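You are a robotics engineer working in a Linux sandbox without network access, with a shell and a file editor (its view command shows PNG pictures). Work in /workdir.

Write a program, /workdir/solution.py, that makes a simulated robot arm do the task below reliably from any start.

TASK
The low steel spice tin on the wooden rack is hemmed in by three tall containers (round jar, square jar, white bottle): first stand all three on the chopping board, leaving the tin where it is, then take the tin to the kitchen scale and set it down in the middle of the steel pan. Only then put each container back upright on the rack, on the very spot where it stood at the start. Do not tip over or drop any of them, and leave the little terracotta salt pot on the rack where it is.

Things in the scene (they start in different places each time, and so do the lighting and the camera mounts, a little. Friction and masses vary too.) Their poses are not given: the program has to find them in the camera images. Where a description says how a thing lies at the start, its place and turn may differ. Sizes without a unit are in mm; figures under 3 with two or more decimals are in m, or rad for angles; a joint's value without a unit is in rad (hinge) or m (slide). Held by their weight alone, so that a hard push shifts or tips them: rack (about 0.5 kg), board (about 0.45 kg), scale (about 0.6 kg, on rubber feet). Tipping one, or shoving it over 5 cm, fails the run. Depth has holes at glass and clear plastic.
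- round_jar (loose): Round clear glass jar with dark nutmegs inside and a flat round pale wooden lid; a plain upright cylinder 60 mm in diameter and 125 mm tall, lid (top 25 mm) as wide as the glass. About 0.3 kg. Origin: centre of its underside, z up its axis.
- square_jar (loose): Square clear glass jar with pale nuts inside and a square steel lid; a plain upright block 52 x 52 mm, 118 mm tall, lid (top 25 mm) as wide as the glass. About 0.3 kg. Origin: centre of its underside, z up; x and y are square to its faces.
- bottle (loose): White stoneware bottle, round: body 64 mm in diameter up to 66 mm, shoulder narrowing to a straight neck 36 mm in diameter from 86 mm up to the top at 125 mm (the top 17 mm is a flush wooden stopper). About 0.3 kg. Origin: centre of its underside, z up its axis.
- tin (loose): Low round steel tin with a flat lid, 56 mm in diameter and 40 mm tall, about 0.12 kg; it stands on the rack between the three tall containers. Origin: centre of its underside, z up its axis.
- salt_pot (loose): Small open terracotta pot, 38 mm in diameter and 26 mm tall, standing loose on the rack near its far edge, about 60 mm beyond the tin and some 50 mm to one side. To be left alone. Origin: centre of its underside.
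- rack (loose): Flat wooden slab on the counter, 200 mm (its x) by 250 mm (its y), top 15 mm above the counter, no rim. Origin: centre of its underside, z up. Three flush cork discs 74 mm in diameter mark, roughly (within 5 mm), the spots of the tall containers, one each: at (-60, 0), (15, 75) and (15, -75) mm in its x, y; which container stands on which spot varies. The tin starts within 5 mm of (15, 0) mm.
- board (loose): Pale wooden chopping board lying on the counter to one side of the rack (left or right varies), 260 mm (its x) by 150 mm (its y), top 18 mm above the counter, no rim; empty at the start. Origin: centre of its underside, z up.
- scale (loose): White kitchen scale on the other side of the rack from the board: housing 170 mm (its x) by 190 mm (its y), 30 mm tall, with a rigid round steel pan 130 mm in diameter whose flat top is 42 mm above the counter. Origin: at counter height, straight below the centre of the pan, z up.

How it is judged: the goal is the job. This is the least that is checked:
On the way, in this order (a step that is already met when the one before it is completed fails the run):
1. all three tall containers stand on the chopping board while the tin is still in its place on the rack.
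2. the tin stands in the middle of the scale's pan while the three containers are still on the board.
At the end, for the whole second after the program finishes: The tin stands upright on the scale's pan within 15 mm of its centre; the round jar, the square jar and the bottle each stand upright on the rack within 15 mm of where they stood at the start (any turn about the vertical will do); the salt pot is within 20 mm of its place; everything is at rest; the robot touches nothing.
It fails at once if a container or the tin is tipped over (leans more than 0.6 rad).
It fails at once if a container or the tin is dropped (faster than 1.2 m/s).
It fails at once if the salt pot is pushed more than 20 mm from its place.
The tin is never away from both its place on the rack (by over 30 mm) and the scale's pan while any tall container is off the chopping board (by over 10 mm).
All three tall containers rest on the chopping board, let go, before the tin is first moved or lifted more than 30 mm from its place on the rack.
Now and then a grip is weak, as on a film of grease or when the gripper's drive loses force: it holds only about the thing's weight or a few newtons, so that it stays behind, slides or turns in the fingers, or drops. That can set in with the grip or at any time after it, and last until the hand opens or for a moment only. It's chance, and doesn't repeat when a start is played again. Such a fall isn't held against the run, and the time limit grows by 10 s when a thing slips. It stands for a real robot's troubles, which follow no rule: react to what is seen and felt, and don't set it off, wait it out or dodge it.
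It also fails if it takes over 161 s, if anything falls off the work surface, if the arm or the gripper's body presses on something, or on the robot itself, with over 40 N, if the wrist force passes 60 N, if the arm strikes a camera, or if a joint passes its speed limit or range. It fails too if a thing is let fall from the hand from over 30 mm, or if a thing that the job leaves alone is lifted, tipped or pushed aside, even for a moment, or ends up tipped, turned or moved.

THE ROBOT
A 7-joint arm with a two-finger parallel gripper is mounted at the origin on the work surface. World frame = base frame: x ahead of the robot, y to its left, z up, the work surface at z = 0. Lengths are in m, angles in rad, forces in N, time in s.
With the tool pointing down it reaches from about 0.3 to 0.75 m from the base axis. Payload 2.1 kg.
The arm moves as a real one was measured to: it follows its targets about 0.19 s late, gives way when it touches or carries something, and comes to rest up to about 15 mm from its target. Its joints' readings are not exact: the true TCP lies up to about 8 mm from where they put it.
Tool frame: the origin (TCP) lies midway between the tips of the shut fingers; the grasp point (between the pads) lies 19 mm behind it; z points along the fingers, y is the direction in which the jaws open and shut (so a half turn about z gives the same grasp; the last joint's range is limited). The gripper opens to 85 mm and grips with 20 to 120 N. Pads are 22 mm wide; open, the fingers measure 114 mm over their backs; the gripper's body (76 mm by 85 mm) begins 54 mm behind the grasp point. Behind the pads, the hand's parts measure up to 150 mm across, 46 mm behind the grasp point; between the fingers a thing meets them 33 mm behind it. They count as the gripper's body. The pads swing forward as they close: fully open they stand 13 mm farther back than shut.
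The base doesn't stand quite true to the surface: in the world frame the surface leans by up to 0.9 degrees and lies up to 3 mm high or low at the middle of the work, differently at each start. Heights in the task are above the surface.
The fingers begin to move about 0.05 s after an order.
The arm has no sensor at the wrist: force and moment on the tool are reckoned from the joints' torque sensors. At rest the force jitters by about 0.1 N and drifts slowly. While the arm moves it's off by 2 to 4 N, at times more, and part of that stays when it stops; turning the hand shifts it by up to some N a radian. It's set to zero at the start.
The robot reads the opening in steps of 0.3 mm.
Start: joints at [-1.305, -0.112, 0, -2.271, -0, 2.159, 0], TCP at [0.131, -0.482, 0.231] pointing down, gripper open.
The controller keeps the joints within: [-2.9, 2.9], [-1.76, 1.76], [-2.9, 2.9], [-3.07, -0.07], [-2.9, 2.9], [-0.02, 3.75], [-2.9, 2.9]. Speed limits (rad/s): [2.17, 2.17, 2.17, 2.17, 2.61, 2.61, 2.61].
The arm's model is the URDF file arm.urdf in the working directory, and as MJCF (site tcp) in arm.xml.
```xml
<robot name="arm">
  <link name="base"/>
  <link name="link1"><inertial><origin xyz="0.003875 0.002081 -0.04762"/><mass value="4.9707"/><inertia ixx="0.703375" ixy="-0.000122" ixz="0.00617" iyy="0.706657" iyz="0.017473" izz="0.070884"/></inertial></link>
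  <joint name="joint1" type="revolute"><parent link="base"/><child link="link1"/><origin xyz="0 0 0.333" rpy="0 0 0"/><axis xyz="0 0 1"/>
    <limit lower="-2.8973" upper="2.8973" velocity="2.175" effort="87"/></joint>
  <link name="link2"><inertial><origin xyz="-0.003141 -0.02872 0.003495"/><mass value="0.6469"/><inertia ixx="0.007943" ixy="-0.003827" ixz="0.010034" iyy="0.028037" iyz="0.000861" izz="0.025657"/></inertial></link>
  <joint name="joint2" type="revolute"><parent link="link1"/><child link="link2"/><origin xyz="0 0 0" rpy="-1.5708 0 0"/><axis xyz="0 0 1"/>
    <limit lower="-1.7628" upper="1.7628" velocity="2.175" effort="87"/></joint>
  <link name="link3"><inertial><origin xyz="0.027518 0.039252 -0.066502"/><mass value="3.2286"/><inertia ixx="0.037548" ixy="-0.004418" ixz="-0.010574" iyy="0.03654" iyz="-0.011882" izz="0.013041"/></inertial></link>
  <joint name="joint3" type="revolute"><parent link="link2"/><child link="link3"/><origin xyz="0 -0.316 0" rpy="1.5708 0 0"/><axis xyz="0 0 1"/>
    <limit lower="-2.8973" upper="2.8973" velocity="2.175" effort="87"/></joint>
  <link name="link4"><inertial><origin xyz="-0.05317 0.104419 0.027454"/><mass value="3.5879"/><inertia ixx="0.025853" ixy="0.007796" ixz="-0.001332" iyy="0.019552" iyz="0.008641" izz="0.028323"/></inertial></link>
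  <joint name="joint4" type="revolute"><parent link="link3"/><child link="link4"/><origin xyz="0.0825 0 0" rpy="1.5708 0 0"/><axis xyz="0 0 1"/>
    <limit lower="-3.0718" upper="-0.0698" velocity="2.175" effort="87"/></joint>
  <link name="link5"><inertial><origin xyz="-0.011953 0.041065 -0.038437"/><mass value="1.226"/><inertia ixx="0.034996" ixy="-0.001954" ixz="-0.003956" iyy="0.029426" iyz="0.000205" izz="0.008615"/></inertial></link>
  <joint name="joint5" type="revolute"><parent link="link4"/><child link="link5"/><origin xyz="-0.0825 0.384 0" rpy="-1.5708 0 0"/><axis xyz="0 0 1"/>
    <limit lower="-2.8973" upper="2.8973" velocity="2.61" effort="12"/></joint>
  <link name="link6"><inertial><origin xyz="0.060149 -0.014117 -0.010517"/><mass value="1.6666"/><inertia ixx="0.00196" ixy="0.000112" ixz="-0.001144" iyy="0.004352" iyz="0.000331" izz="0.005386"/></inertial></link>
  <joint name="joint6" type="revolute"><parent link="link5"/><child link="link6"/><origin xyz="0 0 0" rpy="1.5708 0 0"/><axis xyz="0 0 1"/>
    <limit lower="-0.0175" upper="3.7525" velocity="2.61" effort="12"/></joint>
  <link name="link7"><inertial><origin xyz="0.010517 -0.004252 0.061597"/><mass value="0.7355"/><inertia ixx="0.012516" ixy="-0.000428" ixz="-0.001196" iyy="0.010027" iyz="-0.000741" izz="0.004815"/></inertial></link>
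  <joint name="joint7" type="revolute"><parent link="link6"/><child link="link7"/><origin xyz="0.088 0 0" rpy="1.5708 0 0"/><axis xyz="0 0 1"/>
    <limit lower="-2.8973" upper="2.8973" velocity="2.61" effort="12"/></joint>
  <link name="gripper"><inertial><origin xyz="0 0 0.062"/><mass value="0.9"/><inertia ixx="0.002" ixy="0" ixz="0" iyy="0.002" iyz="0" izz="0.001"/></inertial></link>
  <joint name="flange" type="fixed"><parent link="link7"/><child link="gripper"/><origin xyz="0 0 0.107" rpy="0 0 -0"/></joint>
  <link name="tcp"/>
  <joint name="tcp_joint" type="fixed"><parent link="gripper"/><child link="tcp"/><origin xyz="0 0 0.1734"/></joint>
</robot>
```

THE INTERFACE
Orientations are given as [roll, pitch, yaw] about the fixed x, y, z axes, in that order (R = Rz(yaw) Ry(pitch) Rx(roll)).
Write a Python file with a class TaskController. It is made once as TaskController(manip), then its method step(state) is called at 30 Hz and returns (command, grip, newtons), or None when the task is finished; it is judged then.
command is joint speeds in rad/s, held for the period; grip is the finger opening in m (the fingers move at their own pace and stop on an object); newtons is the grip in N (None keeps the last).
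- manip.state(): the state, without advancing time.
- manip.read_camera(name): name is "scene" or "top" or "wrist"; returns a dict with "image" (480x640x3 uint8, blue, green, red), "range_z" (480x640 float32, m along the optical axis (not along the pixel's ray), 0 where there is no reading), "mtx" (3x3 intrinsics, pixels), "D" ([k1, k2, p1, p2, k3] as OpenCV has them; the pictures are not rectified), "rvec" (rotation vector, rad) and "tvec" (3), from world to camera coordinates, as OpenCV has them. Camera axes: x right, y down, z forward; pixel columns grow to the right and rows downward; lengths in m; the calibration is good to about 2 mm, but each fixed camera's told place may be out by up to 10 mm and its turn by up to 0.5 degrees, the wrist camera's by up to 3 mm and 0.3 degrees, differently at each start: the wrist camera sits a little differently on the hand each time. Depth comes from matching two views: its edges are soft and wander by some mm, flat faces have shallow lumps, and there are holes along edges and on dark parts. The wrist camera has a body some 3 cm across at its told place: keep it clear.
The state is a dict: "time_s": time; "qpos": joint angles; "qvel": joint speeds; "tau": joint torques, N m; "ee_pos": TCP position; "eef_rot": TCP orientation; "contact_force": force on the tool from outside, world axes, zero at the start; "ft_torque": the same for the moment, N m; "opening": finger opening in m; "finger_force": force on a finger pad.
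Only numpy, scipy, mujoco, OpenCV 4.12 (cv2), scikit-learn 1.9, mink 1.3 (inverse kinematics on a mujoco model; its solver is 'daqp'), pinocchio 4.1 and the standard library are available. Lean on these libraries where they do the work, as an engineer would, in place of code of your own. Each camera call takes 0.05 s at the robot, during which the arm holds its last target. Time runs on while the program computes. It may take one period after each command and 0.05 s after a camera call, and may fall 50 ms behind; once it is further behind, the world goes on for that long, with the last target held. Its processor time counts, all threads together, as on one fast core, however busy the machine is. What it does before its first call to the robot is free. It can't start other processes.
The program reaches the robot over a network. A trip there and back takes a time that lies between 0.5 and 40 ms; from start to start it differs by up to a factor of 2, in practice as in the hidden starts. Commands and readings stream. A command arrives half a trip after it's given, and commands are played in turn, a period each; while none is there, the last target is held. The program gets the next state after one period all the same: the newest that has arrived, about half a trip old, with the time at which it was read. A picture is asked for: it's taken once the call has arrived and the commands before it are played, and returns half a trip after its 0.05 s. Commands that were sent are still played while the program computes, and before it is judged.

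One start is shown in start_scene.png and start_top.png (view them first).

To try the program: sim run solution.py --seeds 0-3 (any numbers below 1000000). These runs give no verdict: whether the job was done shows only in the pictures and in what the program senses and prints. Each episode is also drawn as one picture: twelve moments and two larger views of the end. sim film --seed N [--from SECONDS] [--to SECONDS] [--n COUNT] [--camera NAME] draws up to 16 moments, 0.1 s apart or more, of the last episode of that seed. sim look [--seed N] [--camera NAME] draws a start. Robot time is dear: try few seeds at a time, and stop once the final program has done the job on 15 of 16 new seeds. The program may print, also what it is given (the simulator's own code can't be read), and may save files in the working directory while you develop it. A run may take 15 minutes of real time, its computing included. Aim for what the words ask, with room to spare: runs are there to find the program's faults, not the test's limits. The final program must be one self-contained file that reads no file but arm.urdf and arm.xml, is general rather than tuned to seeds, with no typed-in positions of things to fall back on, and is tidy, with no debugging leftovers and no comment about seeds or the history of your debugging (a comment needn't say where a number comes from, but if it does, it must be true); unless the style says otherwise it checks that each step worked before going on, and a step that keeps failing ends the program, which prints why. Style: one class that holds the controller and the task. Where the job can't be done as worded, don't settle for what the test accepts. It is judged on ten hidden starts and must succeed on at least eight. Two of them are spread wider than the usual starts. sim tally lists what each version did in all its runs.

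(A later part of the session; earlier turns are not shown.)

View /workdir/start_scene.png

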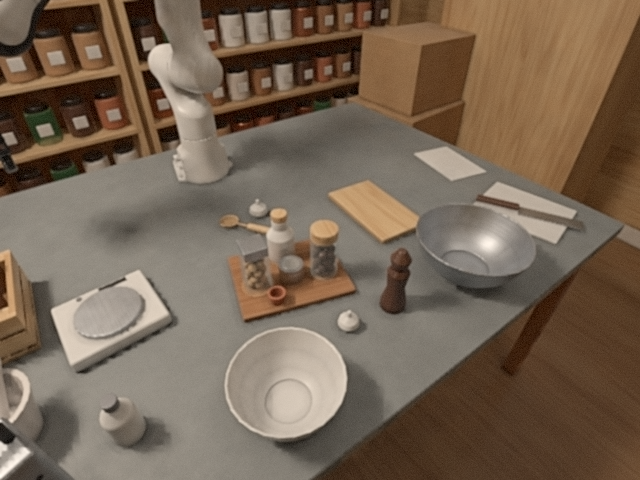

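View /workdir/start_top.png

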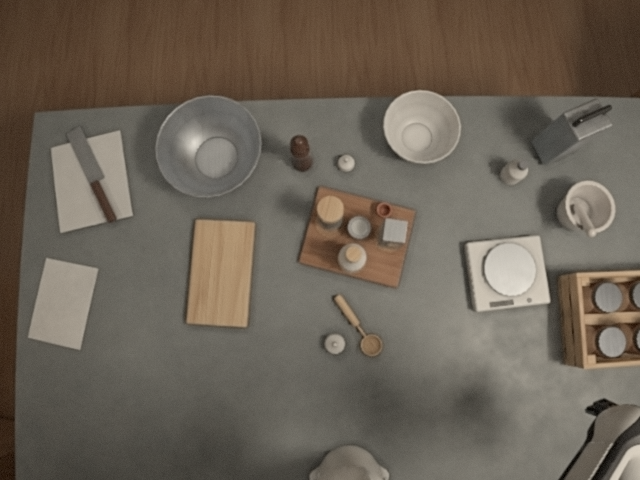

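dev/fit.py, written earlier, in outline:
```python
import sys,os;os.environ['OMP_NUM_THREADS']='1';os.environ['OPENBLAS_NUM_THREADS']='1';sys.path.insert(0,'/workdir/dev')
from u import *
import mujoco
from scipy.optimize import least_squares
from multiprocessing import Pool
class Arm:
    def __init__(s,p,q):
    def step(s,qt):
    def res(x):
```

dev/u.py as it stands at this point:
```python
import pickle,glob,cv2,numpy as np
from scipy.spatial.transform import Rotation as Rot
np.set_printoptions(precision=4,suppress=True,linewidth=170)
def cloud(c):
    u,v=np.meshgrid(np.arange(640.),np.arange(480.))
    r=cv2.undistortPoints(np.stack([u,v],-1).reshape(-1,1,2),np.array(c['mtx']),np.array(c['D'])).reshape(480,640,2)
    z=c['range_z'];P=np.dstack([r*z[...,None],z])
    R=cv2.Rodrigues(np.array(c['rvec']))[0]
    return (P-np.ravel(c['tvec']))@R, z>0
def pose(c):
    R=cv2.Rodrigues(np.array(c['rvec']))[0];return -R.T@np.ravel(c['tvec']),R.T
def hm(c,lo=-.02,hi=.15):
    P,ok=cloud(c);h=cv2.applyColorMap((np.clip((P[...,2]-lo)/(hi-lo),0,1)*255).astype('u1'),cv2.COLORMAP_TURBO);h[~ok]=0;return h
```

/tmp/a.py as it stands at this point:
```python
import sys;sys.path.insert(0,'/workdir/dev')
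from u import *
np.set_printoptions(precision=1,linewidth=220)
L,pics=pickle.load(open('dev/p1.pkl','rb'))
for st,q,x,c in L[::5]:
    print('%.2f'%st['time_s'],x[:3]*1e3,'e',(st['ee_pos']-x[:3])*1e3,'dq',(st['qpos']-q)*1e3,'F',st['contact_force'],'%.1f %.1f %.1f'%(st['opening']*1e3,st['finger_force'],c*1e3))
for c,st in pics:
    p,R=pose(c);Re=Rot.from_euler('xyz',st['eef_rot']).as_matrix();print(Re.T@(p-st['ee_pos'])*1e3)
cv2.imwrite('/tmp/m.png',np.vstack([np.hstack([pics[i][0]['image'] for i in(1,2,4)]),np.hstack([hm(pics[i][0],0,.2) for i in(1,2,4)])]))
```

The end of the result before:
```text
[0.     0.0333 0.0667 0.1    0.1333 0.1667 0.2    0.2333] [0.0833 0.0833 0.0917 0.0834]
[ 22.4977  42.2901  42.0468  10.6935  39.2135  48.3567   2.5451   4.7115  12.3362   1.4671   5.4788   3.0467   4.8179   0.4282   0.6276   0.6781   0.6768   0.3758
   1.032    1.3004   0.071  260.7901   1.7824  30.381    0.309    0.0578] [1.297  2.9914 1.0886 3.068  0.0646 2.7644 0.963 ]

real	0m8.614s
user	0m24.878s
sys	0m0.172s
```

```bash
cd /workdir; cat > dev/tune.py <<'E'
from fit import *
L,_=pickle.load(open('/workdir/dev/p1.pkl','rb'));QT=np.array([l[1] for l in L]);p=np.load('/workdir/dev/par.npy')
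m=mujoco.MjModel.from_xml_path('/workdir/arm.xml');d=mujoco.MjData(m)
def fk(q): d.qpos[:]=q;mujoco.mj_kinematics(m,d);return d.site_xpos[0].copy()
X=np.array([fk(q) for q in QT]);mov=np.r_[0,np.linalg.norm(np.diff(X,axis=0),axis=1)>1e-7];ends=np.where((mov[:-1]==1)&(mov[1:]==0))[0]
def run(a):
    kp,ki,N,lead,ff=a;out=''
    for dl in(.04,.09):
        A=Arm(p,QT[0]);I=np.zeros(7);H=[];Q=[];fr=np.zeros(7)
        for k,q in enumerate(QT):
            Q.append(A.d.qpos.copy());e=QT[max(k-N,0)]-A.d.qpos;I=np.clip(I+ki*e/30,-.05,.05);v=(q-QT[max(k-1,0)])*30
            H.append(q+kp*e+I+lead*v+ff*np.tanh(v/.02))
            for i in range(10):
                u=np.clip(k+i/10-dl*30,0,k);j=int(u);A.step(H[j]+(u-j)*(H[min(j+1,k)]-H[j]))
        Y=np.array([fk(q) for q in Q]);E=(Y[N:]-X[:-N])*1e3
        f=lambda n:np.linalg.norm(Y[ends+n]-X[ends],axis=1).max()*1e3
        out+=' | end+.2 %.1f +.3 %.1f zerr %.1f vert-xy %.1f vert-z %.1f late %.1f'%(f(6),f(9),abs(E[:150,2]).max(),np.linalg.norm(E[290:420,:2],axis=1).max(),abs(E[290:420,2]).max(),np.linalg.norm(E[145:158],axis=1).max())
    return str(a)+out
with Pool(4) as P: print('\n'.join(P.map(run,[(kp,ki,N,l,ff) for kp,ki in((0,0),(.5,3),(1,3),(1,6),(1.5,6),(2,8)) for N,l in((5,0),(6,0),(3,.1)) for ff in(0,.01)])))
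E
cd dev; python tune.py
```

```text
(0, 0, 5, 0, 0) | end+.2 9.0 +.3 7.7 zerr 4.8 vert-xy 5.4 vert-z 6.2 late 3.8 | end+.2 10.0 +.3 8.3 zerr 5.2 vert-xy 5.4 vert-z 8.1 late 3.8
(0, 0, 5, 0, 0.01) | end+.2 7.8 +.3 6.9 zerr 4.6 vert-xy 5.1 vert-z 4.2 late 5.2 | end+.2 8.5 +.3 7.3 zerr 5.5 vert-xy 5.1 vert-z 3.4 late 5.2
(0, 0, 6, 0, 0) | end+.2 9.0 +.3 7.7 zerr 4.8 vert-xy 5.4 vert-z 5.0 late 3.8 | end+.2 10.0 +.3 8.3 zerr 4.8 vert-xy 5.4 vert-z 6.9 late 3.8
(0, 0, 6, 0, 0.01) | end+.2 7.8 +.3 6.9 zerr 4.0 vert-xy 5.1 vert-z 4.8 late 5.2 | end+.2 8.5 +.3 7.3 zerr 4.9 vert-xy 5.1 vert-z 3.9 late 5.2
(0, 0, 3, 0.1, 0) | end+.2 7.0 +.3 6.6 zerr 5.1 vert-xy 5.5 vert-z 5.0 late 3.3 | end+.2 7.5 +.3 6.8 zerr 5.1 vert-xy 5.6 vert-z 6.9 late 3.3
(0, 0, 3, 0.1, 0.01) | end+.2 6.8 +.3 5.3 zerr 4.5 vert-xy 5.3 vert-z 3.5 late 3.4 | end+.2 8.7 +.3 5.4 zerr 5.4 vert-xy 5.3 vert-z 2.4 late 3.4
(0.5, 3, 5, 0, 0) | end+.2 7.2 +.3 5.6 zerr 4.3 vert-xy 2.2 vert-z 4.8 late 1.0 | end+.2 9.6 +.3 6.3 zerr 5.7 vert-xy 2.6 vert-z 5.2 late 1.2
(0.5, 3, 5, 0, 0.01) | end+.2 5.8 +.3 6.1 zerr 3.3 vert-xy 3.9 vert-z 2.6 late 2.3 | end+.2 9.2 +.3 5.9 zerr 4.2 vert-xy 3.5 vert-z 1.9 late 2.5
(0.5, 3, 6, 0, 0) | end+.2 6.7 +.3 6.5 zerr 3.9 vert-xy 2.3 vert-z 4.5 late 2.3 | end+.2 8.5 +.3 5.9 zerr 5.2 vert-xy 2.5 vert-z 5.1 late 2.1
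(0.5, 3, 6, 0, 0.01) | end+.2 6.7 +.3 7.9 zerr 3.0 vert-xy 3.7 vert-z 3.3 late 3.8 | end+.2 9.3 +.3 6.7 zerr 3.9 vert-xy 3.7 vert-z 2.3 late 2.1
(0.5, 3, 3, 0.1, 0) | end+.2 7.5 +.3 6.8 zerr 4.2 vert-xy 2.1 vert-z 4.7 late 2.9 | end+.2 5.4 +.3 4.8 zerr 5.6 vert-xy 2.6 vert-z 5.1 late 2.2
(0.5, 3, 3, 0.1, 0.01) | end+.2 8.5 +.3 8.7 zerr 3.1 vert-xy 3.6 vert-z 2.2 late 3.3 | end+.2 7.0 +.3 6.8 zerr 4.1 vert-xy 4.0 vert-z 2.4 late 2.0
(1, 3, 5, 0, 0) | end+.2 5.0 +.3 3.6 zerr 3.3 vert-xy 2.3 vert-z 4.2 late 1.7 | end+.2 7.9 +.3 4.6 zerr 4.0 vert-xy 2.3 vert-z 5.0 late 3.1
(1, 3, 5, 0, 0.01) | end+.2 4.8 +.3 4.8 zerr 2.8 vert-xy 3.4 vert-z 2.4 late 1.9 | end+.2 7.7 +.3 4.6 zerr 3.6 vert-xy 3.5 vert-z 2.1 late 3.1
(1, 3, 6, 0, 0) | end+.2 5.0 +.3 4.4 zerr 3.1 vert-xy 2.2 vert-z 3.8 late 2.2 | end+.2 6.9 +.3 3.7 zerr 3.8 vert-xy 3.0 vert-z 4.8 late 2.0
(1, 3, 6, 0, 0.01) | end+.2 5.0 +.3 6.3 zerr 2.7 vert-xy 3.2 vert-z 2.9 late 2.9 | end+.2 6.6 +.3 4.0 zerr 3.6 vert-xy 3.7 vert-z 2.1 late 2.9
(1, 3, 3, 0.1, 0) | end+.2 5.1 +.3 4.8 zerr 3.3 vert-xy 2.0 vert-z 3.9 late 2.5 | end+.2 3.6 +.3 3.7 zerr 4.0 vert-xy 3.1 vert-z 4.9 late 1.8
(1, 3, 3, 0.1, 0.01) | end+.2 6.2 +.3 6.3 zerr 2.7 vert-xy 3.3 vert-z 2.0 late 2.9 | end+.2 3.9 +.3 5.3 zerr 3.6 vert-xy 3.7 vert-z 2.2 late 2.4
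(1, 6, 5, 0, 0) | end+.2 4.1 +.3 4.1 zerr 3.3 vert-xy 2.1 vert-z 3.4 late 2.4 | end+.2 9.3 +.3 5.4 zerr 7.0 vert-xy 3.3 vert-z 4.0 late 2.8
(1, 6, 5, 0, 0.01) | end+.2 4.2 +.3 4.7 zerr 3.0 vert-xy 2.9 vert-z 2.2 late 1.6 | end+.2 9.0 +.3 6.9 zerr 6.9 vert-xy 3.3 vert-z 1.7 late 3.4
(1, 6, 6, 0, 0) | end+.2 4.0 +.3 3.9 zerr 3.1 vert-xy 1.8 vert-z 3.3 late 2.2 | end+.2 8.4 +.3 6.4 zerr 6.6 vert-xy 3.3 vert-z 3.7 late 5.6
(1, 6, 6, 0, 0.01) | end+.2 5.0 +.3 5.2 zerr 2.8 vert-xy 2.9 vert-z 2.6 late 1.0 | end+.2 7.0 +.3 6.5 zerr 5.7 vert-xy 3.4 vert-z 2.8 late 2.1
(1, 6, 3, 0.1, 0) | end+.2 5.0 +.3 4.6 zerr 3.1 vert-xy 2.5 vert-z 3.4 late 1.7 | end+.2 5.9 +.3 7.6 zerr 6.6 vert-xy 3.2 vert-z 4.0 late 2.4
(1, 6, 3, 0.1, 0.01) | end+.2 6.4 +.3 6.2 zerr 2.8 vert-xy 3.0 vert-z 2.1 late 0.7 | end+.2 6.4 +.3 7.8 zerr 4.8 vert-xy 3.6 vert-z 1.8 late 2.5
(1.5, 6, 5, 0, 0) | end+.2 3.4 +.3 3.1 zerr 2.8 vert-xy 1.9 vert-z 3.0 late 1.1 | end+.2 5.7 +.3 5.3 zerr 5.8 vert-xy 3.1 vert-z 3.4 late 5.9
(1.5, 6, 5, 0, 0.01) | end+.2 3.3 +.3 3.3 zerr 2.6 vert-xy 2.6 vert-z 2.0 late 0.5 | end+.2 856.7 +.3 1012.4 zerr 4.9 vert-xy 779.2 vert-z 748.0 late 10.3
(1.5, 6, 6, 0, 0) | end+.2 3.6 +.3 2.6 zerr 2.8 vert-xy 2.0 vert-z 2.9 late 1.0 | end+.2 586.5 +.3 644.9 zerr 3.8 vert-xy 818.2 vert-z 743.7 late 8.9
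(1.5, 6, 6, 0, 0.01) | end+.2 4.2 +.3 4.3 zerr 2.8 vert-xy 2.5 vert-z 2.2 late 0.6 | end+.2 590.0 +.3 637.6 zerr 5.3 vert-xy 724.0 vert-z 567.8 late 8.2
(1.5, 6, 3, 0.1, 0) | end+.2 3.7 +.3 3.2 zerr 2.7 vert-xy 2.1 vert-z 3.0 late 0.9 | end+.2 8.2 +.3 7.2 zerr 3.9 vert-xy 2.9 vert-z 3.6 late 4.4
(1.5, 6, 3, 0.1, 0.01) | end+.2 5.0 +.3 4.9 zerr 2.5 vert-xy 2.7 vert-z 1.9 late 1.0 | end+.2 788.6 +.3 484.1 zerr 4.5 vert-xy 794.3 vert-z 734.1 late 16.5
(2, 8, 5, 0, 0) | end+.2 3.1 +.3 2.6 zerr 2.6 vert-xy 1.4 vert-z 2.6 late 1.3 | end+.2 1329.7 +.3 1294.1 zerr 691.4 vert-xy 1358.7 vert-z 1073.3 late 1375.4
(2, 8, 5, 0, 0.01) | end+.2 2.5 +.3 3.0 zerr 2.6 vert-xy 2.2 vert-z 1.6 late 0.4 | end+.2 1054.6 +.3 1363.7 zerr 417.2 vert-xy 1408.1 vert-z 987.7 late 583.6
(2, 8, 6, 0, 0) | end+.2 3.6 +.3 2.3 zerr 2.6 vert-xy 1.4 vert-z 2.4 late 1.2 | end+.2 1270.3 +.3 935.8 zerr 473.6 vert-xy 1288.0 vert-z 990.3 late 747.8
(2, 8, 6, 0, 0.01) | end+.2 3.6 +.3 2.9 zerr 3.0 vert-xy 2.1 vert-z 1.8 late 0.7 | end+.2 1249.4 +.3 1019.6 zerr 509.3 vert-xy 1402.5 vert-z 1104.0 late 705.2
(2, 8, 3, 0.1, 0) | end+.2 2.6 +.3 3.4 zerr 2.5 vert-xy 1.4 vert-z 2.6 late 1.2 | end+.2 1169.5 +.3 1423.3 zerr 703.1 vert-xy 1401.9 vert-z 941.0 late 1437.0
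(2, 8, 3, 0.1, 0.01) | end+.2 3.9 +.3 3.9 zerr 2.3 vert-xy 2.4 vert-z 1.7 late 0.9 | end+.2 1358.8 +.3 1246.2 zerr 509.8 vert-xy 1400.9 vert-z 864.3 late 617.3
```

```bash
cd /workdir; cat > /tmp/a.py <<'E'
import sys;sys.path.insert(0,'/workdir/dev')
from u import *
S=[]
for f in sorted(glob.glob('dev/start_*.pkl')):
    d=pickle.load(open(f,'rb'));S+=[(c,d['st']) for c in d['wrist']]
S+=pickle.load(open('dev/p1.pkl','rb'))[1][:4]
ims=[]
for c,st in S:
    P,ok=cloud(c);Re=Rot.from_euler('xyz',st['eef_rot']).as_matrix();T=(P[ok]-st['ee_pos'])@Re*1e3
    F=T[(T[:,2]>-45)&(T[:,2]<-22)];I=F[(abs(F[:,0])<5)&(abs(F[:,1])<50)]
    l,r=np.median(I[I[:,1]<0,1]),np.median(I[I[:,1]>0,1]);print(l,r,(l+r)/2)
    im=np.zeros((400,900,3),'u1');im[np.clip(F[:,0]*6+200,0,399).astype(int),np.clip(F[:,1]*6+450,0,899).astype(int)]=255;ims.append(im)
    W=P[ok];W=W[(W[:,2]>.125)&(W[:,2]<.16)&(np.hypot(W[:,0]-.43,W[:,1]+.03)<.05)]
    if len(W): z=np.median(W[:,2]);W=W[abs(W[:,2]-z)<.003];print('   lid',z,cv2.minAreaRect((W[:,:2]*1e3).astype('f4')))
cv2.imwrite('/tmp/m.png',np.vstack([ims[0],ims[2]]))
E
python /tmp/a.py
```

View /tmp/m.png

```text
-41.06099873292034 43.85187753825785 1.3954394026687567
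-41.13551199650762 43.75932915631677 1.3119085799045749
-44.43225834204985 41.258267941770605 -1.5869952001396221
-44.570668561672065 41.204040961262656 -1.6833138002047043
-44.27208953920812 41.038343313035526 -1.6168731130862959
-44.22093354906373 41.07098212891432 -1.5749757100747033
   lid 0.14316203547846548 ((438.6922912597656, -28.34154510498047), (58.160099029541016, 57.64277648925781), 33.404842376708984)
-44.22624373267212 40.946495194264465 -1.6398742692038262
   lid 0.14360489190678905 ((438.10870361328125, -25.027080535888672), (59.16599655151367, 57.65043640136719), 0.9561261534690857)
-44.31266973021699 40.97465629215113 -1.6690067190329287
   lid 0.1423646746815691 ((435.36077880859375, -29.634693145751953), (58.013816833496094, 57.76979446411133), 63.04711151123047)
```

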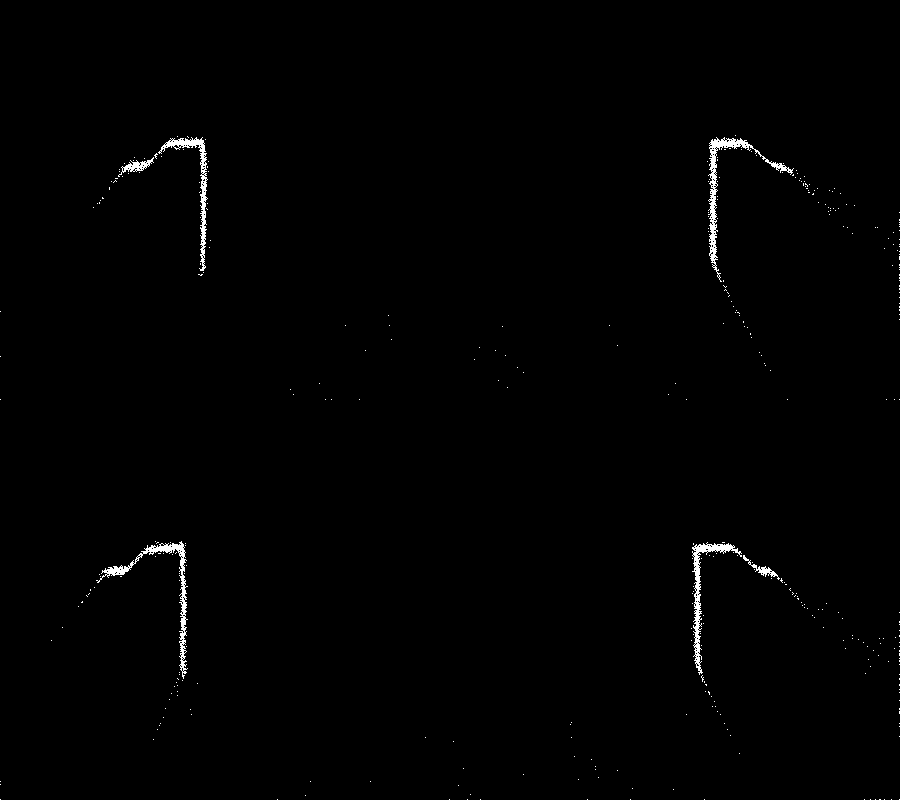

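```bash
cd /workdir; cat > solution.py <<'E'
"""Clear three containers off a spice rack, put the tin on the scale, put the containers back.

The top camera gives a height map of the counter and a first place for everything. The wrist
camera measures each thing again before it is gripped, watches it in the hand, and checks it
after it is let go. A pose is [x, y, z, roll, pitch, yaw] of the TCP; a height or level is
measured from the counter, which is not quite the plane z = 0.
"""
from collections import deque
from itertools import permutations
from types import SimpleNamespace

import cv2
import mink
import mujoco
import numpy as np
from scipy import ndimage
from scipy.spatial.transform import Rotation

DT = 1 / 30

# Things: width of the top face, height, radius of the footprint, reach of the TCP below the top.
THINGS = {
    "round jar": (0.060, 0.125, 0.030, 0.042),
    "square jar": (0.052, 0.118, 0.037, 0.042),
    "bottle": (0.036, 0.125, 0.032, 0.035),
    "tin": (0.056, 0.040, 0.028, 0.031),
    "salt pot": (0.038, 0.026, 0.019, None),
}
CONTAINERS = ("round jar", "square jar", "bottle")
RACK_LEVEL, BOARD_LEVEL, HOUSING_LEVEL, PAN_LEVEL = 0.015, 0.018, 0.030, 0.042
BOARD_SIZE, PAN_SIZE = (0.260, 0.150), (0.130, 0.130)
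RACK_SPACING = 0.075  # from the tin to each container

# Height map.
MAP_CORNER, MAP_SHAPE, CELL = np.array([0.0, -0.76]), (250, 380), 0.004

# Outer position loop, which takes up the arm's friction and sag.
LAG, GAIN, TRIM_GAIN = 0.18, 0.7, 4.0
TRIM_LIMIT = np.array([0.02, 0.02, 0.02, 0.08, 0.08, 0.08])
JOINT_SPEED = 1.6

# Hand and motion.
OPEN, GRIP_FORCE = 0.085, 60.0
TRAVEL_SPEED, CARRY_SPEED, APPROACH_SPEED, TOUCH_SPEED = 0.40, 0.20, 0.12, 0.025
TURN_SPEED = 1.2
HOVER, CARRY_GAP = 0.035, 0.012
BUMP_FORCE = 22.0
SLIP, PLACE_TOLERANCE = 0.004, 0.008
ATTEMPTS = 5


class TaskController:
    """Runs the task as a generator that yields once per control period."""

    def __init__(self, manip):
        self.manip = manip
        model = mujoco.MjModel.from_xml_path("arm.xml")
        self.arm = mink.Configuration(model)
        self.arm_limits = [mink.ConfigurationLimit(model, min_distance_from_limits=0.08)]
        self.tcp_task = mink.FrameTask("tcp", "site", position_cost=1.0, orientation_cost=0.5)
        self.elbow_task = mink.PostureTask(model, cost=[0, 0, 0.02, 0, 0, 0, 0])
        self.elbow_task.set_target(np.zeros(7))

        self.state = None
        self.ref = None  # the pose the hand is asked to be at
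        self.joint_target = None
        self.ref_history = deque(maxlen=12)
        self.trim = np.zeros(6)
        self.trim_mask = np.ones(6)
        self.grip = OPEN

        self.rays = {}
        self.camera_turn = self.camera_place = None  # wrist camera in the tool frame
        self.terrain = None  # heights of everything but the things in self.things
        self.map_shift = np.zeros(2)  # from the top camera's world to the arm's
        self.planes = []  # (xy, plane) for each wrist view of the counter
        self.things = {}
        self.board = self.pan = None
        self.script = self.task()

    def step(self, state):
        self.state = state
        try:
            next(self.script)
        except StopIteration:
            return None
        except RuntimeError as reason:
            self.say(f"stopped: {reason}")
            return None
        return self.servo(), self.grip, GRIP_FORCE

    def say(self, text):
        print(f"[{self.state['time_s']:5.1f} s] {text}")

    # ---------------------------------------------------------------- the task

    def task(self):
        self.ref = self.pose()
        self.joint_target = np.array(self.state["qpos"])
        self.calibrate_wrist_camera()
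        self.survey()
        yield from self.inspect_sites()

        tin = self.things["tin"]
        order = sorted((self.things[name] for name in CONTAINERS),
                       key=lambda thing: np.linalg.norm(thing.xy - self.board.xy))
        for thing, slot in zip(order, self.board_slots()):
            yield from self.transfer(thing, slot, BOARD_LEVEL, "board")
        yield from self.transfer(tin, self.pan.xy, PAN_LEVEL, "pan")
        for thing in reversed(order):
            yield from self.transfer(thing, thing.home.xy, RACK_LEVEL, "rack", thing.home.angle)
        self.say("done")

    def inspect_sites(self):
        """Measure pan, rack and board from close by, and tie the height map to the arm's frame."""
        tin = self.things["tin"]
        shifts = []
        for site in sorted((self.pan, tin, self.board),
                           key=lambda site: np.linalg.norm(site.xy - self.ref[:2])):
            yield from self.view_from_above(site.xy)
            points = self.look()
            if site is tin:
                for name in ("tin",) + CONTAINERS:
                    face = self.find_top(points, self.things[name], 0.045)
                    if face:
                        shifts.append(face.xy - self.things[name].xy)
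                continue
            level, size = (PAN_LEVEL, PAN_SIZE) if site is self.pan else (BOARD_LEVEL, BOARD_SIZE)
            face = self.nearest(self.faces(points, level, size), site.xy, 0.05)
            if not face:
                raise RuntimeError("the wrist camera does not find the board or the pan")
            site.xy, site.angle = face.xy, face.angle
        if not shifts:
            raise RuntimeError("the wrist camera does not find the things on the rack")
        self.map_shift = np.median(shifts, axis=0)
        for thing in self.things.values():
            thing.xy = thing.xy + self.map_shift

    def board_slots(self):
        """Three staggered spots on the board, the one nearest to the rack last."""
        along, across = self.heading(self.board.angle), self.heading(self.board.angle + np.pi / 2)
        along *= np.sign(along @ self.board.xy)
        across *= np.sign(across @ (self.board.xy - self.things["tin"].xy))
        return [self.board.xy + a * along + b * across
                for a, b in ((0.075, 0.022), (-0.075, 0.022), (0.0, -0.022))]

    def transfer(self, thing, goal, level, site, angle=None):
        """Stand a thing on the goal, gripping it afresh until the camera sees it there."""
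        for _ in range(ATTEMPTS):
            if (yield from self.pick(thing)):
                if (yield from self.carry(thing, goal, level, angle)):
                    yield from self.set_down(thing, level)
                else:
                    yield from self.save_slipping(thing)
            yield from self.release(thing)
            yield from self.locate(thing)
            miss = np.linalg.norm(thing.xy - goal)
            if miss < PLACE_TOLERANCE and abs(thing.level - level) < 0.006:
                self.say(f"{thing.name} stands on the {site}, {miss * 1000:.1f} mm from its spot")
                return
        raise RuntimeError(f"the {thing.name} is not on the {site} after {ATTEMPTS} attempts")

    def pick(self, thing):
        """Grip a standing thing from above. Returns whether it is properly in the fingers."""
        yaw = self.grip_yaw(thing, thing.xy, thing.level, thing.angle)
        yield from self.travel(self.above(thing.xy, thing.level + thing.height + HOVER, yaw))
        yield from self.locate(thing)
        if thing.home is None:
            thing.home = SimpleNamespace(xy=thing.xy, angle=thing.angle)
        yaw = self.grip_yaw(thing, thing.xy, thing.level, thing.angle)
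        top = thing.level + thing.height
        yield from self.move(self.above(thing.xy, top + 0.010, yaw), APPROACH_SPEED)
        yield from self.settle(0.003)
        clear = yield from self.move(self.above(thing.xy, top - thing.reach, yaw), APPROACH_SPEED)
        if not clear:
            return False
        yield from self.settle(0.0012)
        yield from self.work_fingers(0.0)
        thing.in_hand = self.top_in_hand()
        if thing.in_hand is None or not self.feels_held(thing):
            self.say(f"poor grip on the {thing.name}")
            return False
        return True

    def carry(self, thing, goal, level, angle):
        """Carry the held thing, low, to just above the goal. Returns False if it slips or bumps."""
        path, cruise = self.plan_route(thing, goal, max(level, thing.level) + CARRY_GAP)
        height = cruise + thing.height + thing.in_hand
        yaws = self.ref[5], self.grip_yaw(thing, goal, level, angle)
        turn = np.interp(np.linspace(0, 1, len(path)), (0.15, 0.85), yaws)
        poses = np.array([self.above(xy, height, yaw) for xy, yaw in zip(path, turn)])
        if not (yield from self.move(poses[0], APPROACH_SPEED, held=thing)):
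            return False
        yield from self.settle(0.003)
        if not self.looks_held(thing):
            return False
        if not (yield from self.follow(poses, CARRY_SPEED, held=thing)):
            return False
        yield from self.settle(0.0015)
        return self.looks_held(thing)

    def set_down(self, thing, level):
        """Lower the held thing until the surface stops it."""
        rest_z = self.counter_z(self.ref[:2]) + level + thing.height + thing.in_hand
        free_force = self.state["contact_force"][2]
        while self.ref[2] > rest_z - 0.018:
            gap = self.pose()[2] - rest_z
            push = self.state["contact_force"][2] - free_force
            if gap < -0.005 or push > (6.0 if gap < 0.003 else 12.0):
                break
            self.trim_mask[2] = gap > 0.003
            self.ref[2] -= TOUCH_SPEED * DT
            yield
        self.ref[2] = self.pose()[2]
        yield from self.wait(0.2)
        self.trim_mask[2] = 1
        thing.xy, thing.level = self.pose()[:2], level

    def save_slipping(self, thing):
        """Stop, and if the thing is still between the fingers stand it on the nearest flat spot."""
        yield from self.halt()
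        thing.xy = self.pose()[:2]
        in_hand = self.top_in_hand()
        if in_hand is None or self.state["opening"] < thing.width - 0.01:
            self.say(f"the {thing.name} has left the fingers")
            return
        self.say(f"the {thing.name} moved {(in_hand - thing.in_hand) * 1000:.0f} mm in the fingers")
        thing.in_hand = in_hand
        bottom = self.pose()[2] - self.counter_z(thing.xy) - in_hand - thing.height
        spot, level = self.flat_spot(thing, bottom + 0.006)
        yield from self.move(np.r_[spot, self.ref[2:]], APPROACH_SPEED / 2)
        yield from self.settle(0.003)
        yield from self.set_down(thing, level)

    def release(self, thing):
        """Open the fingers and rise clear of the thing."""
        yield from self.work_fingers(OPEN)
        yield from self.move(self.ref + [0, 0, thing.reach + HOVER, 0, 0, 0], CARRY_SPEED)

    def locate(self, thing):
        """Measure where a thing stands: under the hand, or failing that, from higher up."""
        for radius in (0.04, 0.04, 0.25, 0.25):
            if radius > 0.04:
                yield from self.view_from_above(thing.xy)
            yield from self.settle(0.004)
            face = self.find_top(self.look(), thing, radius)
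            if face:
                thing.xy, thing.angle = face.xy, face.angle
                thing.level = face.height - thing.height
                return
        raise RuntimeError(f"the {thing.name} is not to be seen standing upright")

    # ---------------------------------------------------------------- planning

    def others(self, thing):
        return [other for other in self.things.values() if other is not thing]

    def cell_centres(self):
        return MAP_CORNER + self.map_shift + CELL * np.dstack(np.indices(MAP_SHAPE))

    def sample(self, grid, xy):
        cells = np.rint((xy - MAP_CORNER - self.map_shift) / CELL).astype(int)
        cells = np.clip(cells, 0, np.array(MAP_SHAPE) - 1)
        return grid[cells[..., 0], cells[..., 1]]

    def obstacle_heights(self, without=None):
        heights, centres = self.terrain.copy(), self.cell_centres()
        for other in self.others(without):
            inside = np.linalg.norm(centres - other.xy, axis=2) < other.radius
            heights[inside] = other.level + other.height
        return heights

    def room_above(self, heights, level):
        """Distance from each cell to the nearest one that is higher than the level."""
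        return CELL * ndimage.distance_transform_edt(heights <= level)

    def plan_route(self, thing, goal, lowest):
        """The best of many Bezier curves around the obstacles, at the lowest level that has one."""
        start = self.ref[:2]
        scale = min(1.0, np.linalg.norm(goal - start) / 0.2)
        handles = scale * np.array([length * self.heading(angle) for length in (0.08, 0.16, 0.26)
                                    for angle in np.arange(12) * np.pi / 6])
        u = np.linspace(0, 1, 50)[:, None]
        curves = (start + (goal - start) * u**2 * (3 - 2 * u)
                  + 3 * u * (1 - u)**2 * handles[:, None, None]
                  + 3 * u**2 * (1 - u) * handles[None, :, None]).reshape(-1, len(u), 2)
        steps = np.linalg.norm(np.gradient(curves, axis=1), axis=2)
        out_of_reach = np.abs(np.linalg.norm(curves, axis=2) - 0.525) > 0.205
        heights = self.obstacle_heights(thing)
        for level in lowest + np.arange(0, 0.2, 0.02):
            gaps = self.sample(self.room_above(heights, level - 0.006), curves) - thing.radius
            crowding = (np.maximum(0.035 - gaps, 0) / 0.012)**3
            best = np.argmin(np.sum(steps * (1 + crowding + 10 * out_of_reach), axis=1))
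            ends = np.linalg.norm(curves[best][:, None] - [start, goal], axis=2)
            needed = np.minimum(0.012, np.min(gaps[best, [0, -1]] - CELL + 0.15 * ends, axis=1))
            if np.all(gaps[best] >= needed):
                run = np.cumsum(steps[best])
                even = np.linspace(run[0], run[-1], len(u))
                return np.column_stack([np.interp(even, run, c) for c in curves[best].T]), level
        raise RuntimeError(f"no free way for the {thing.name}")

    def flat_spot(self, thing, highest):
        """The nearest free, flat place no higher than given, and its level."""
        disc = cv2.getStructuringElement(cv2.MORPH_ELLIPSE, (2 * int(thing.radius / CELL) + 3,) * 2)
        flat = cv2.morphologyEx(self.terrain, cv2.MORPH_GRADIENT, disc) < 0.009
        free = self.room_above(self.obstacle_heights(thing) - self.terrain, 0.01) > thing.radius
        spots = self.cell_centres()[flat & free & (self.terrain < max(highest, 0.006))]
        spot = spots[np.argmin(np.linalg.norm(spots - thing.xy, axis=1))]
        if np.linalg.norm(spot - thing.xy) < CELL:
            spot = thing.xy
        return spot, float(self.sample(self.terrain, spot))

    def hand_clearance(self, poses, thing, floor):
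        """Gap, at each pose, between the open hand (as balls) and what stands above the floor."""
        balls = np.array([(0, side * y, z, radius) for side in (-1, 1) for y, z, radius in
                          ((0.047, -0.022, 0.012), (0.047, -0.042, 0.013), (0.057, -0.070, 0.020),
                           (0.045, -0.100, 0.022), (0.005, -0.110, 0.045))]
                         + [(*self.camera_place, 0.025)])
        heights, centres = self.obstacle_heights(thing), self.cell_centres()
        near = (heights > floor + 0.008) & (np.linalg.norm(centres - poses[0][:2], axis=2) < 0.2)
        heights, centres = heights[near], centres[near]
        gaps = []
        for pose in poses:
            at = pose[:3] + Rotation.from_euler("xyz", pose[3:]).apply(balls[:, :3])
            aside = np.hypot(at[:, :1] - centres[:, 0], at[:, 1:2] - centres[:, 1])
            gap = np.hypot(aside, np.maximum(at[:, 2:] - heights, 0)) - balls[:, 3:]
            gaps.append(gap.min(initial=1.0))
        return np.array(gaps)

    def grip_yaw(self, thing, xy, level, angle):
        """The hand's yaw for holding a thing at xy: clear of its neighbours, with little turning."""
        bearing = np.arctan2(xy[1], xy[0])
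        if thing.name == "square jar" and angle is not None:
            yaws = angle + np.pi / 2 * np.arange(-4, 5)
        else:
            yaws = self.ref[5] + np.pi / 12 * np.arange(-12, 13)
        yaws = yaws[np.abs(yaws - bearing) < 2.0]
        poses = [self.above(xy, level + thing.height - thing.reach, yaw) for yaw in yaws]
        crowding = np.maximum(0.025 - self.hand_clearance(poses, thing, level), 0) / 0.008
        cost = crowding**2 + 0.6 * np.abs(yaws - self.ref[5]) + 0.3 * (yaws - bearing)**2
        return yaws[np.argmin(cost)]

    # ---------------------------------------------------------------- perception

    def camera_points(self, name, stride=1):
        """A camera's depth as points in its own frame, and its turn and place in the world."""
        shot = self.manip.read_camera(name)
        self.state = self.manip.state()
        if name not in self.rays:
            rows, columns = np.indices(shot["range_z"].shape, dtype=float)
            pixels = np.dstack([columns, rows])
            flat = cv2.undistortPoints(pixels.reshape(-1, 1, 2), np.array(shot["mtx"]),
                                       np.array(shot["D"]))
            self.rays[name] = np.dstack([flat.reshape(pixels.shape), np.ones_like(rows)])
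        depth = shot["range_z"][::stride, ::stride]
        points = self.rays[name][::stride, ::stride][depth > 0] * depth[depth > 0, None]
        turn = cv2.Rodrigues(np.array(shot["rvec"]))[0].T
        return points, turn, -turn @ np.ravel(shot["tvec"])

    def calibrate_wrist_camera(self):
        """Find the camera's pose on the hand, centred sideways on the open pads that it sees."""
        points, turn, place = self.camera_points("wrist")
        tool = Rotation.from_euler("xyz", self.state["eef_rot"]).as_matrix()
        self.camera_turn = tool.T @ turn
        self.camera_place = tool.T @ (place - self.state["ee_pos"])
        x, y, z = (points @ self.camera_turn.T + self.camera_place).T
        pads = [y[(np.abs(x) < 0.005) & (np.abs(y - side * OPEN / 2) < 0.007)
                  & (np.abs(z + 0.033) < 0.011)] for side in (-1, 1)]
        self.camera_fix = np.zeros(3)
        if min(map(len, pads)) > 50:
            self.camera_fix = -self.camera_turn[1] * np.mean([np.median(pad) for pad in pads])

    @staticmethod
    def fit_plane(xy, z):
        """Plane z = a x + b y + c through the bulk of the points."""
        basis = np.c_[xy, np.ones(len(xy))]
        plane = np.array([0, 0, np.median(z)])
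        for band in (0.02, 0.01, 0.006, 0.004, 0.003):
            close = np.abs(z - basis @ plane) < band
            plane = np.linalg.lstsq(basis[close], z[close], rcond=None)[0]
        return plane

    def counter_z(self, xy):
        places, planes = map(np.array, zip(*self.planes))
        weights = 1 / (np.sum((places - xy)**2, axis=1) + 0.05**2)**2
        return np.average(planes @ np.r_[xy, 1], weights=weights)

    def look(self):
        """Wrist view as points (x, y, height). Also records where the counter lies here."""
        points, turn, place = self.camera_points("wrist")
        points = (points + self.camera_fix) @ turn.T + place
        points = points[points[:, 2] < self.pose()[2] - 0.003]
        few = points[::30]
        plane = self.fit_plane(few[:, :2], few[:, 2] - self.sample(self.terrain, few[:, :2]))
        self.planes.append((place[:2], plane))
        points[:, 2] -= points[:, :2] @ plane[:2] + plane[2]
        return points

    def look_from_top(self):
        """Top view as points (x, y, height)."""
        shots = [self.camera_points("top") for _ in range(3)]
        points = np.vstack([points @ turn.T + place for points, turn, place in shots])
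        cells = (points[:, :2] - MAP_CORNER) / CELL
        points = points[np.all((cells > 0) & (cells < np.array(MAP_SHAPE) - 1), axis=1)
                        & (points[:, 2] > -0.06) & (points[:, 2] < 0.3)]
        few = points[::40]
        plane = self.fit_plane(few[:, :2], few[:, 2])
        points[:, 2] -= points[:, :2] @ plane[:2] + plane[2]
        return points

    @staticmethod
    def faces(points, height, size, band=0.0045, cell=0.0015, slack=0.008):
        """Level faces at about the given height that measure about size (long side, short side)."""
        points = points[np.abs(points[:, 2] - height) < band]
        if len(points) < 20:
            return []
        corner = points[:, :2].min(axis=0) - 4 * cell
        columns, rows = np.rint((points[:, :2] - corner) / cell).astype(int).T
        mask = np.zeros((rows.max() + 5, columns.max() + 5), np.uint8)
        mask[rows, columns] = 1
        mask = cv2.morphologyEx(mask, cv2.MORPH_CLOSE, np.ones((3, 3), np.uint8))
        brush = cv2.getStructuringElement(cv2.MORPH_ELLIPSE, (int(size[1] / 4 / cell) | 1,) * 2)
        mask = cv2.morphologyEx(mask, cv2.MORPH_OPEN, brush)
        found = []
        for outline in cv2.findContours(mask, cv2.RETR_EXTERNAL, cv2.CHAIN_APPROX_NONE)[0]:
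            _, sides, degrees = cv2.minAreaRect(outline)
            measured = cell * np.sort(sides)[::-1]
            if np.any(np.abs(measured - size) > slack + 0.04 * np.array(size)):
                continue
            moments = cv2.moments(outline)
            xy = corner + cell * np.array([moments["m10"], moments["m01"]]) / moments["m00"]
            inside = cv2.drawContours(np.zeros_like(mask), [outline], 0, 1, cv2.FILLED)
            found.append(SimpleNamespace(
                xy=xy, size=measured, fill=moments["m00"] / np.prod(sides),
                angle=np.radians(degrees + 90 * (sides[0] < sides[1])),
                height=np.median(points[inside[rows, columns] > 0, 2])))
        return found

    @staticmethod
    def nearest(faces, xy, radius):
        faces = [face for face in faces if np.linalg.norm(face.xy - xy) < radius]
        return min(faces, key=lambda face: np.linalg.norm(face.xy - xy), default=None)

    def find_top(self, points, thing, radius):
        """The top face of a thing standing on any surface within radius of its last known place."""
        points = points[np.all(np.abs(points[:, :2] - thing.xy) < radius + 0.05, axis=1)]
        size = (thing.width, thing.width)
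        for level in (thing.level, RACK_LEVEL, BOARD_LEVEL, 0.0, PAN_LEVEL, HOUSING_LEVEL):
            faces = [face for face in self.faces(points, level + thing.height, size)
                     if all(np.linalg.norm(face.xy - other.xy) > 0.03 for other in self.others(thing))]
            face = self.nearest(faces, thing.xy, radius)
            if face:
                return self.nearest(self.faces(points, face.height, size), face.xy, 0.01)
        return None

    def survey(self):
        """Find everything from the top camera and build the height map."""
        points = self.look_from_top()
        self.find_rack_things(points)
        tin = self.things["tin"]
        self.board, self.pan = (
            self.nearest(self.faces(points, level, size, cell=0.003, slack=0.015), tin.xy, 0.6)
            for level, size in ((BOARD_LEVEL, BOARD_SIZE), (PAN_LEVEL + 0.001, PAN_SIZE)))
        if not self.board or not self.pan:
            raise RuntimeError("the top camera does not find the board or the pan")

        own = (points[:, 2] > self.ref[2] - 0.03) & (
            np.linalg.norm(points[:, :2] - self.ref[:2], axis=1) < 0.13)
        points = points[~own & (np.linalg.norm(points[:, :2], axis=1) > 0.18)]
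        cells = np.ravel_multi_index(np.rint((points[:, :2] - MAP_CORNER) / CELL).astype(int).T,
                                     MAP_SHAPE)
        counts = np.bincount(cells, minlength=np.prod(MAP_SHAPE)).reshape(MAP_SHAPE)
        heights = np.bincount(cells, points[:, 2], counts.size).reshape(MAP_SHAPE)
        heights /= np.maximum(counts, 1)
        for thing in self.things.values():
            around = np.linalg.norm(self.cell_centres() - thing.xy, axis=2) < thing.radius + 0.025
            heights[around & ((counts == 0) | (heights > RACK_LEVEL))] = RACK_LEVEL
        self.terrain = cv2.medianBlur(heights.astype(np.float32), 3)

    def find_rack_things(self, points):
        """Pick out the three tall tops that surround the tin, tell them apart, find the salt pot."""
        tops = self.faces(points, RACK_LEVEL + 0.122, (0.048, 0.048), 0.011, 0.003, 0.022)
        spacing = RACK_SPACING * np.array([2**0.5, 2**0.5, 2])

        def misfit(trio):
            sides = [np.linalg.norm(trio[i].xy - trio[j].xy) for i, j in ((0, 1), (1, 2), (2, 0))]
            return np.abs(sides - spacing).max()

        def unlikeness(trio):
            return sum(((face.size.mean() - THINGS[name][0]) / 0.005)**2
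                       + ((face.height - RACK_LEVEL - THINGS[name][1]) / 0.003)**2
                       + ((face.fill - (0.92 if name == "square jar" else 0.8)) / 0.06)**2
                       for face, name in zip(trio, CONTAINERS))

        trio = min(permutations(tops, 3), key=misfit, default=None)
        if trio is None or misfit(trio) > 0.03:
            raise RuntimeError("the top camera does not find the three containers")
        for face, name in zip(min(permutations(trio), key=unlikeness), CONTAINERS):
            self.add_thing(name, face.xy, face.angle)
        middle = (trio[0].xy + trio[2].xy) / 2
        self.add_thing("tin", self.low_thing_place(points, "tin", middle, 0.045))
        self.add_thing("salt pot", self.low_thing_place(points, "salt pot",
                                                        2 * middle - trio[1].xy, 0.09))

    def low_thing_place(self, points, name, near, radius):
        """Where a disc of the thing's size covers most unclaimed points of its height."""
        width, height = THINGS[name][:2]
        xy = points[np.abs(points[:, 2] - (RACK_LEVEL + height - 0.004)) < 0.009, :2]
        xy = xy[np.linalg.norm(xy - near, axis=1) < radius]
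        for other in self.things.values():
            xy = xy[np.linalg.norm(xy - other.xy, axis=1) > other.radius + 0.004]
        if len(xy) < 30:
            raise RuntimeError(f"the top camera does not find the {name}")
        centres = near + np.mgrid[-radius:radius:0.003, -radius:radius:0.003].reshape(2, -1).T
        covered = np.sum(np.linalg.norm(centres[:, None] - xy, axis=2) < width / 2, axis=1)
        return centres[covered > 0.95 * covered.max()].mean(axis=0)

    def add_thing(self, name, xy, angle=0.0):
        width, height, radius, reach = THINGS[name]
        self.things[name] = SimpleNamespace(name=name, width=width, height=height, radius=radius,
                                            reach=reach, xy=xy, angle=angle, level=RACK_LEVEL,
                                            home=None, in_hand=None)

    def top_in_hand(self):
        """Tool z of the top face between the fingers, or None if there is none."""
        points = self.camera_points("wrist", stride=4)[0] + self.camera_fix
        x, y, z = (points @ self.camera_turn.T + self.camera_place).T
        z = z[(np.hypot(x, y) < 0.013) & (z > -0.056) & (z < 0)]
        return np.median(z) if len(z) > 30 else None

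    def feels_held(self, thing):
        return (abs(self.state["opening"] - thing.width) < 0.005
                and self.state["finger_force"] > GRIP_FORCE / 4)

    def looks_held(self, thing):
        in_hand = self.top_in_hand()
        return in_hand is not None and abs(in_hand - thing.in_hand) < SLIP

    # ---------------------------------------------------------------- motion

    @staticmethod
    def heading(angle):
        return np.array([np.cos(angle), np.sin(angle)])

    def above(self, xy, height, yaw):
        return np.r_[xy, self.counter_z(xy) + height, np.pi, 0, yaw]

    def pose(self):
        """The measured pose, its angles on the same branch as the reference's."""
        near = np.array([np.pi, 0, 0]) if self.ref is None else self.ref[3:]
        angles = near + (self.state["eef_rot"] - near + np.pi) % (2 * np.pi) - np.pi
        return np.r_[self.state["ee_pos"], angles]

    def view_from_above(self, xy):
        """Hold the wrist camera high over a place."""
        bearing = np.arctan2(xy[1], xy[0])
        distance = np.clip(np.linalg.norm(xy) + 0.01, 0.34, 0.64)
        yield from self.travel(np.r_[distance * self.heading(bearing), 0.29, np.pi, 0, bearing])
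        yield from self.settle(0.004)

    def travel(self, pose):
        """Take the empty hand to a pose, passing over whatever is on the way."""
        tallest = ndimage.maximum_filter(self.obstacle_heights(), size=int(0.15 / CELL))
        way = np.linspace(self.ref[:2], pose[:2], 40)
        safe_z = self.sample(tallest, way).max() + 0.025
        corners = [self.ref] + [np.r_[end[:2], max(end[2], safe_z), end[3:]]
                                for end in (self.ref, pose)] + [pose]
        if not (yield from self.follow(np.array(corners), TRAVEL_SPEED)):
            raise RuntimeError("the hand ran into something")

    def move(self, pose, speed, held=None):
        return (yield from self.follow(np.array([self.ref, pose]), speed, held))

    def follow(self, poses, speed, held=None):
        """Move smoothly through poses. Returns False at a bump or if the held thing slips."""
        steps = np.diff(poses, axis=0)
        spans = np.maximum(np.linalg.norm(steps[:, :3], axis=1) / speed,
                           np.linalg.norm(steps[:, 3:], axis=1) / TURN_SPEED)
        times = np.r_[0, np.cumsum(spans + 1e-6)]
        ease = np.hanning(15)[1:-1]
        ticks = np.arange(1 - len(ease), times[-1] / DT + len(ease)) * DT
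        track = np.column_stack([np.convolve(np.interp(ticks, times, axis), ease / ease.sum(), "valid")
                                 for axis in poses.T])
        forces = deque([self.state["contact_force"]], maxlen=20)
        for tick, pose in enumerate(track[1:], 1):
            self.ref = pose
            yield
            forces.append(self.state["contact_force"])
            if np.linalg.norm(np.subtract(forces[-1], forces[0])) > BUMP_FORCE:
                self.say("bump")
                yield from self.halt()
                return False
            if held and not (self.feels_held(held) and (tick % 5 or self.looks_held(held))):
                return False
        return True

    def halt(self):
        """Stop where the hand is rather than where it was heading."""
        self.ref = np.r_[self.pose()[:3], self.ref[3:5], self.pose()[5]]
        self.ref_history.clear()
        yield from self.wait(0.4)

    def wait(self, seconds):
        for _ in range(round(seconds / DT)):
            yield

    def settle(self, tolerance, patience=1.2):
        """Wait, for a limited time, until the hand is at rest on its reference."""
        recent = deque(maxlen=3)
        for _ in range(round(patience / DT)):
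            recent.append((self.pose() - self.ref) * [1, 1, 1, 0.08, 0.08, 0.04])
            if (len(recent) == recent.maxlen and np.linalg.norm(recent[-1]) < tolerance
                    and np.linalg.norm(recent[-1] - recent[0]) < tolerance / 3):
                return
            yield

    def work_fingers(self, opening):
        """Open or close until the fingers stop. The hand is left free to give way meanwhile."""
        self.grip = opening
        self.trim_mask[:] = 0
        yield from self.wait(0.15)
        recent = deque(maxlen=5)
        for _ in range(round(1.5 / DT)):
            recent.append(self.state["opening"])
            arrived = recent[-1] > OPEN - 0.003 if opening else self.state["finger_force"] > 1
            if arrived and len(recent) == recent.maxlen and np.ptp(recent) < 0.0005:
                break
            yield
        self.trim_mask[:] = 1

    def solve_ik(self, pose, joints, iterations):
        self.arm.update(joints)
        self.tcp_task.set_target(mink.SE3.from_rotation_and_translation(
            mink.SO3.from_rpy_radians(*pose[3:]), pose[:3]))
        for _ in range(iterations):
            change = mink.solve_ik(self.arm, [self.tcp_task, self.elbow_task], 1.0, "daqp",
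                                   damping=1e-4, limits=self.arm_limits)
            self.arm.integrate_inplace(change, 1.0)
        return self.arm.q

    def servo(self):
        """Joint speeds that make the measured pose follow the reference, LAG late."""
        now = self.state["time_s"]
        if self.ref_history and now - self.ref_history[-1][0] > 1.5 * DT:
            self.ref_history.append((now - DT, self.ref_history[-1][1]))
        self.ref_history.append((now, self.ref.copy()))
        times, refs = zip(*self.ref_history)
        due = np.array([np.interp(now - LAG, times, axis) for axis in np.transpose(refs)])
        error = np.clip(due - self.pose(), -TRIM_LIMIT / 2, TRIM_LIMIT / 2)
        self.trim = np.clip(self.trim + TRIM_GAIN * DT * error * self.trim_mask,
                            -TRIM_LIMIT, TRIM_LIMIT)
        joints = self.solve_ik(self.ref + GAIN * error + self.trim, self.joint_target, 2)
        speeds = (joints - self.joint_target) / DT
        speeds /= max(1.0, np.abs(speeds).max() / JOINT_SPEED)
        self.joint_target = self.joint_target + speeds * DT
        return speeds
E
cat > dev/tail.py <<'E'

# ---- development harness: logging only
import pickle,uuid,traceback
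_Base=TaskController
class _M:
    def __init__(s,m,c): s.m=m;s.c=c
    def state(s): return s.m.state()
    def read_camera(s,n):
        r=s.m.read_camera(n);s.last=(n,r);return r
class TaskController(_Base):
    def __init__(s,m):
        super().__init__(_M(m,s));s.L=[];s.P=[];s.H=[];s.id=uuid.uuid4().hex[:5]
    def camera_points(s,n,stride=1):
        r=super().camera_points(n,stride)
        if stride==1: s.P.append((*s.manip.last,s.state))
        return r
    def top_in_hand(s):
        r=super().top_in_hand();s.H.append((s.state['time_s'],r));return r
    def step(s,st):
        try: r=super().step(st)
        except Exception: print(traceback.format_exc());r=None
        if r is None:
            pickle.dump(dict(L=s.L,P=s.P,H=s.H,terrain=s.terrain,shift=s.map_shift,things=s.things,planes=s.planes),open('/workdir/dev/logs/%s.pkl'%s.id,'wb'));print('LOG',s.id);return None
        g=s.script;ph=[]
        while g is not None: ph.append(g.gi_code.co_name);g=g.gi_yieldfrom
        s.ph='/'.join(ph[1:]);s.L.append((s.state,s.ref.copy(),s.trim.copy(),s.ph))
        return r
E
mkdir -p dev/logs; cat > dev/run.sh <<'E'
cd /workdir; cat solution.py dev/tail.py $2 > dev/logged.py; sim run dev/logged.py --seeds $1 | tee -a dev/all.txt
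E
cat > /tmp/a.py <<'E'
import sys,time;sys.path[:0]=['/workdir/dev','/workdir']
from u import *
import solution as S
for f in sorted(glob.glob('dev/start_*.pkl')):
    d=pickle.load(open(f,'rb'))
    class M:
        i=0
        def state(s):return d['st']
        def read_camera(s,n): s.i+=1;return d[n][s.i%2]
    c=S.TaskController(M());c.state=d['st'];c.ref=c.pose();t=time.process_time();c.calibrate_wrist_camera()
    try:c.survey()
    except Exception as e:print(e)
    print(time.process_time()-t)
    for t in c.things.values():print(t.name,t.xy,t.angle)
    print(c.board,c.pan)
    c.planes=[(np.zeros(2),np.zeros(3))]
    im=cv2.resize(cv2.applyColorMap((np.clip(c.obstacle_heights()/.1,0,1)*255).astype('u1'),cv2.COLORMAP_TURBO),None,fx=3,fy=3,interpolation=0)
    order=sorted((c.things[n] for n in S.CONTAINERS),key=lambda t:np.linalg.norm(t.xy-c.board.xy))
    for th,g,l in zip(order+[c.things['tin']],c.board_slots()+[c.pan.xy],[.03]*3+[.054]):
        t=time.process_time();c.ref[:2]=th.xy;y=c.ref[5]=c.grip_yaw(th,th.xy,.015,th.angle);p,lv=c.plan_route(th,g,l);c.ref[5]=c.grip_yaw(th,g,l-.012,None);th.xy=g;print(th.name,lv,y,c.ref[5],time.process_time()-t)
        cv2.polylines(im,[((p-S.MAP_CORNER)/S.CELL*3)[:,::-1].astype('i4')],False,(255,255,255))
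    cv2.imwrite('/tmp/m.png',im)
E
python /tmp/a.py
```

```text
the top camera does not find the tin
0.59103312
round jar [ 0.397 -0.664] 3.141592653589793
square jar [ 0.3948 -0.5799] 1.5707963267948966
bottle [ 0.2973 -0.6598] 3.141592653589793
None None
Traceback (most recent call last):
  File "/tmp/a.py", line 17, in <module>
    im=cv2.resize(cv2.applyColorMap((np.clip(c.obstacle_heights()/.1,0,1)*255).astype('u1'),cv2.COLORMAP_TURBO),None,fx=3,fy=3,interpolation=0)
                                             ~~~~~~~~~~~~~~~~~~^^
  File "/workdir/solution.py", line 267, in obstacle_heights
    heights, centres = self.terrain.copy(), self.cell_centres()
                       ^^^^^^^^^^^^^^^^^
AttributeError: 'NoneType' object has no attribute 'copy'
```

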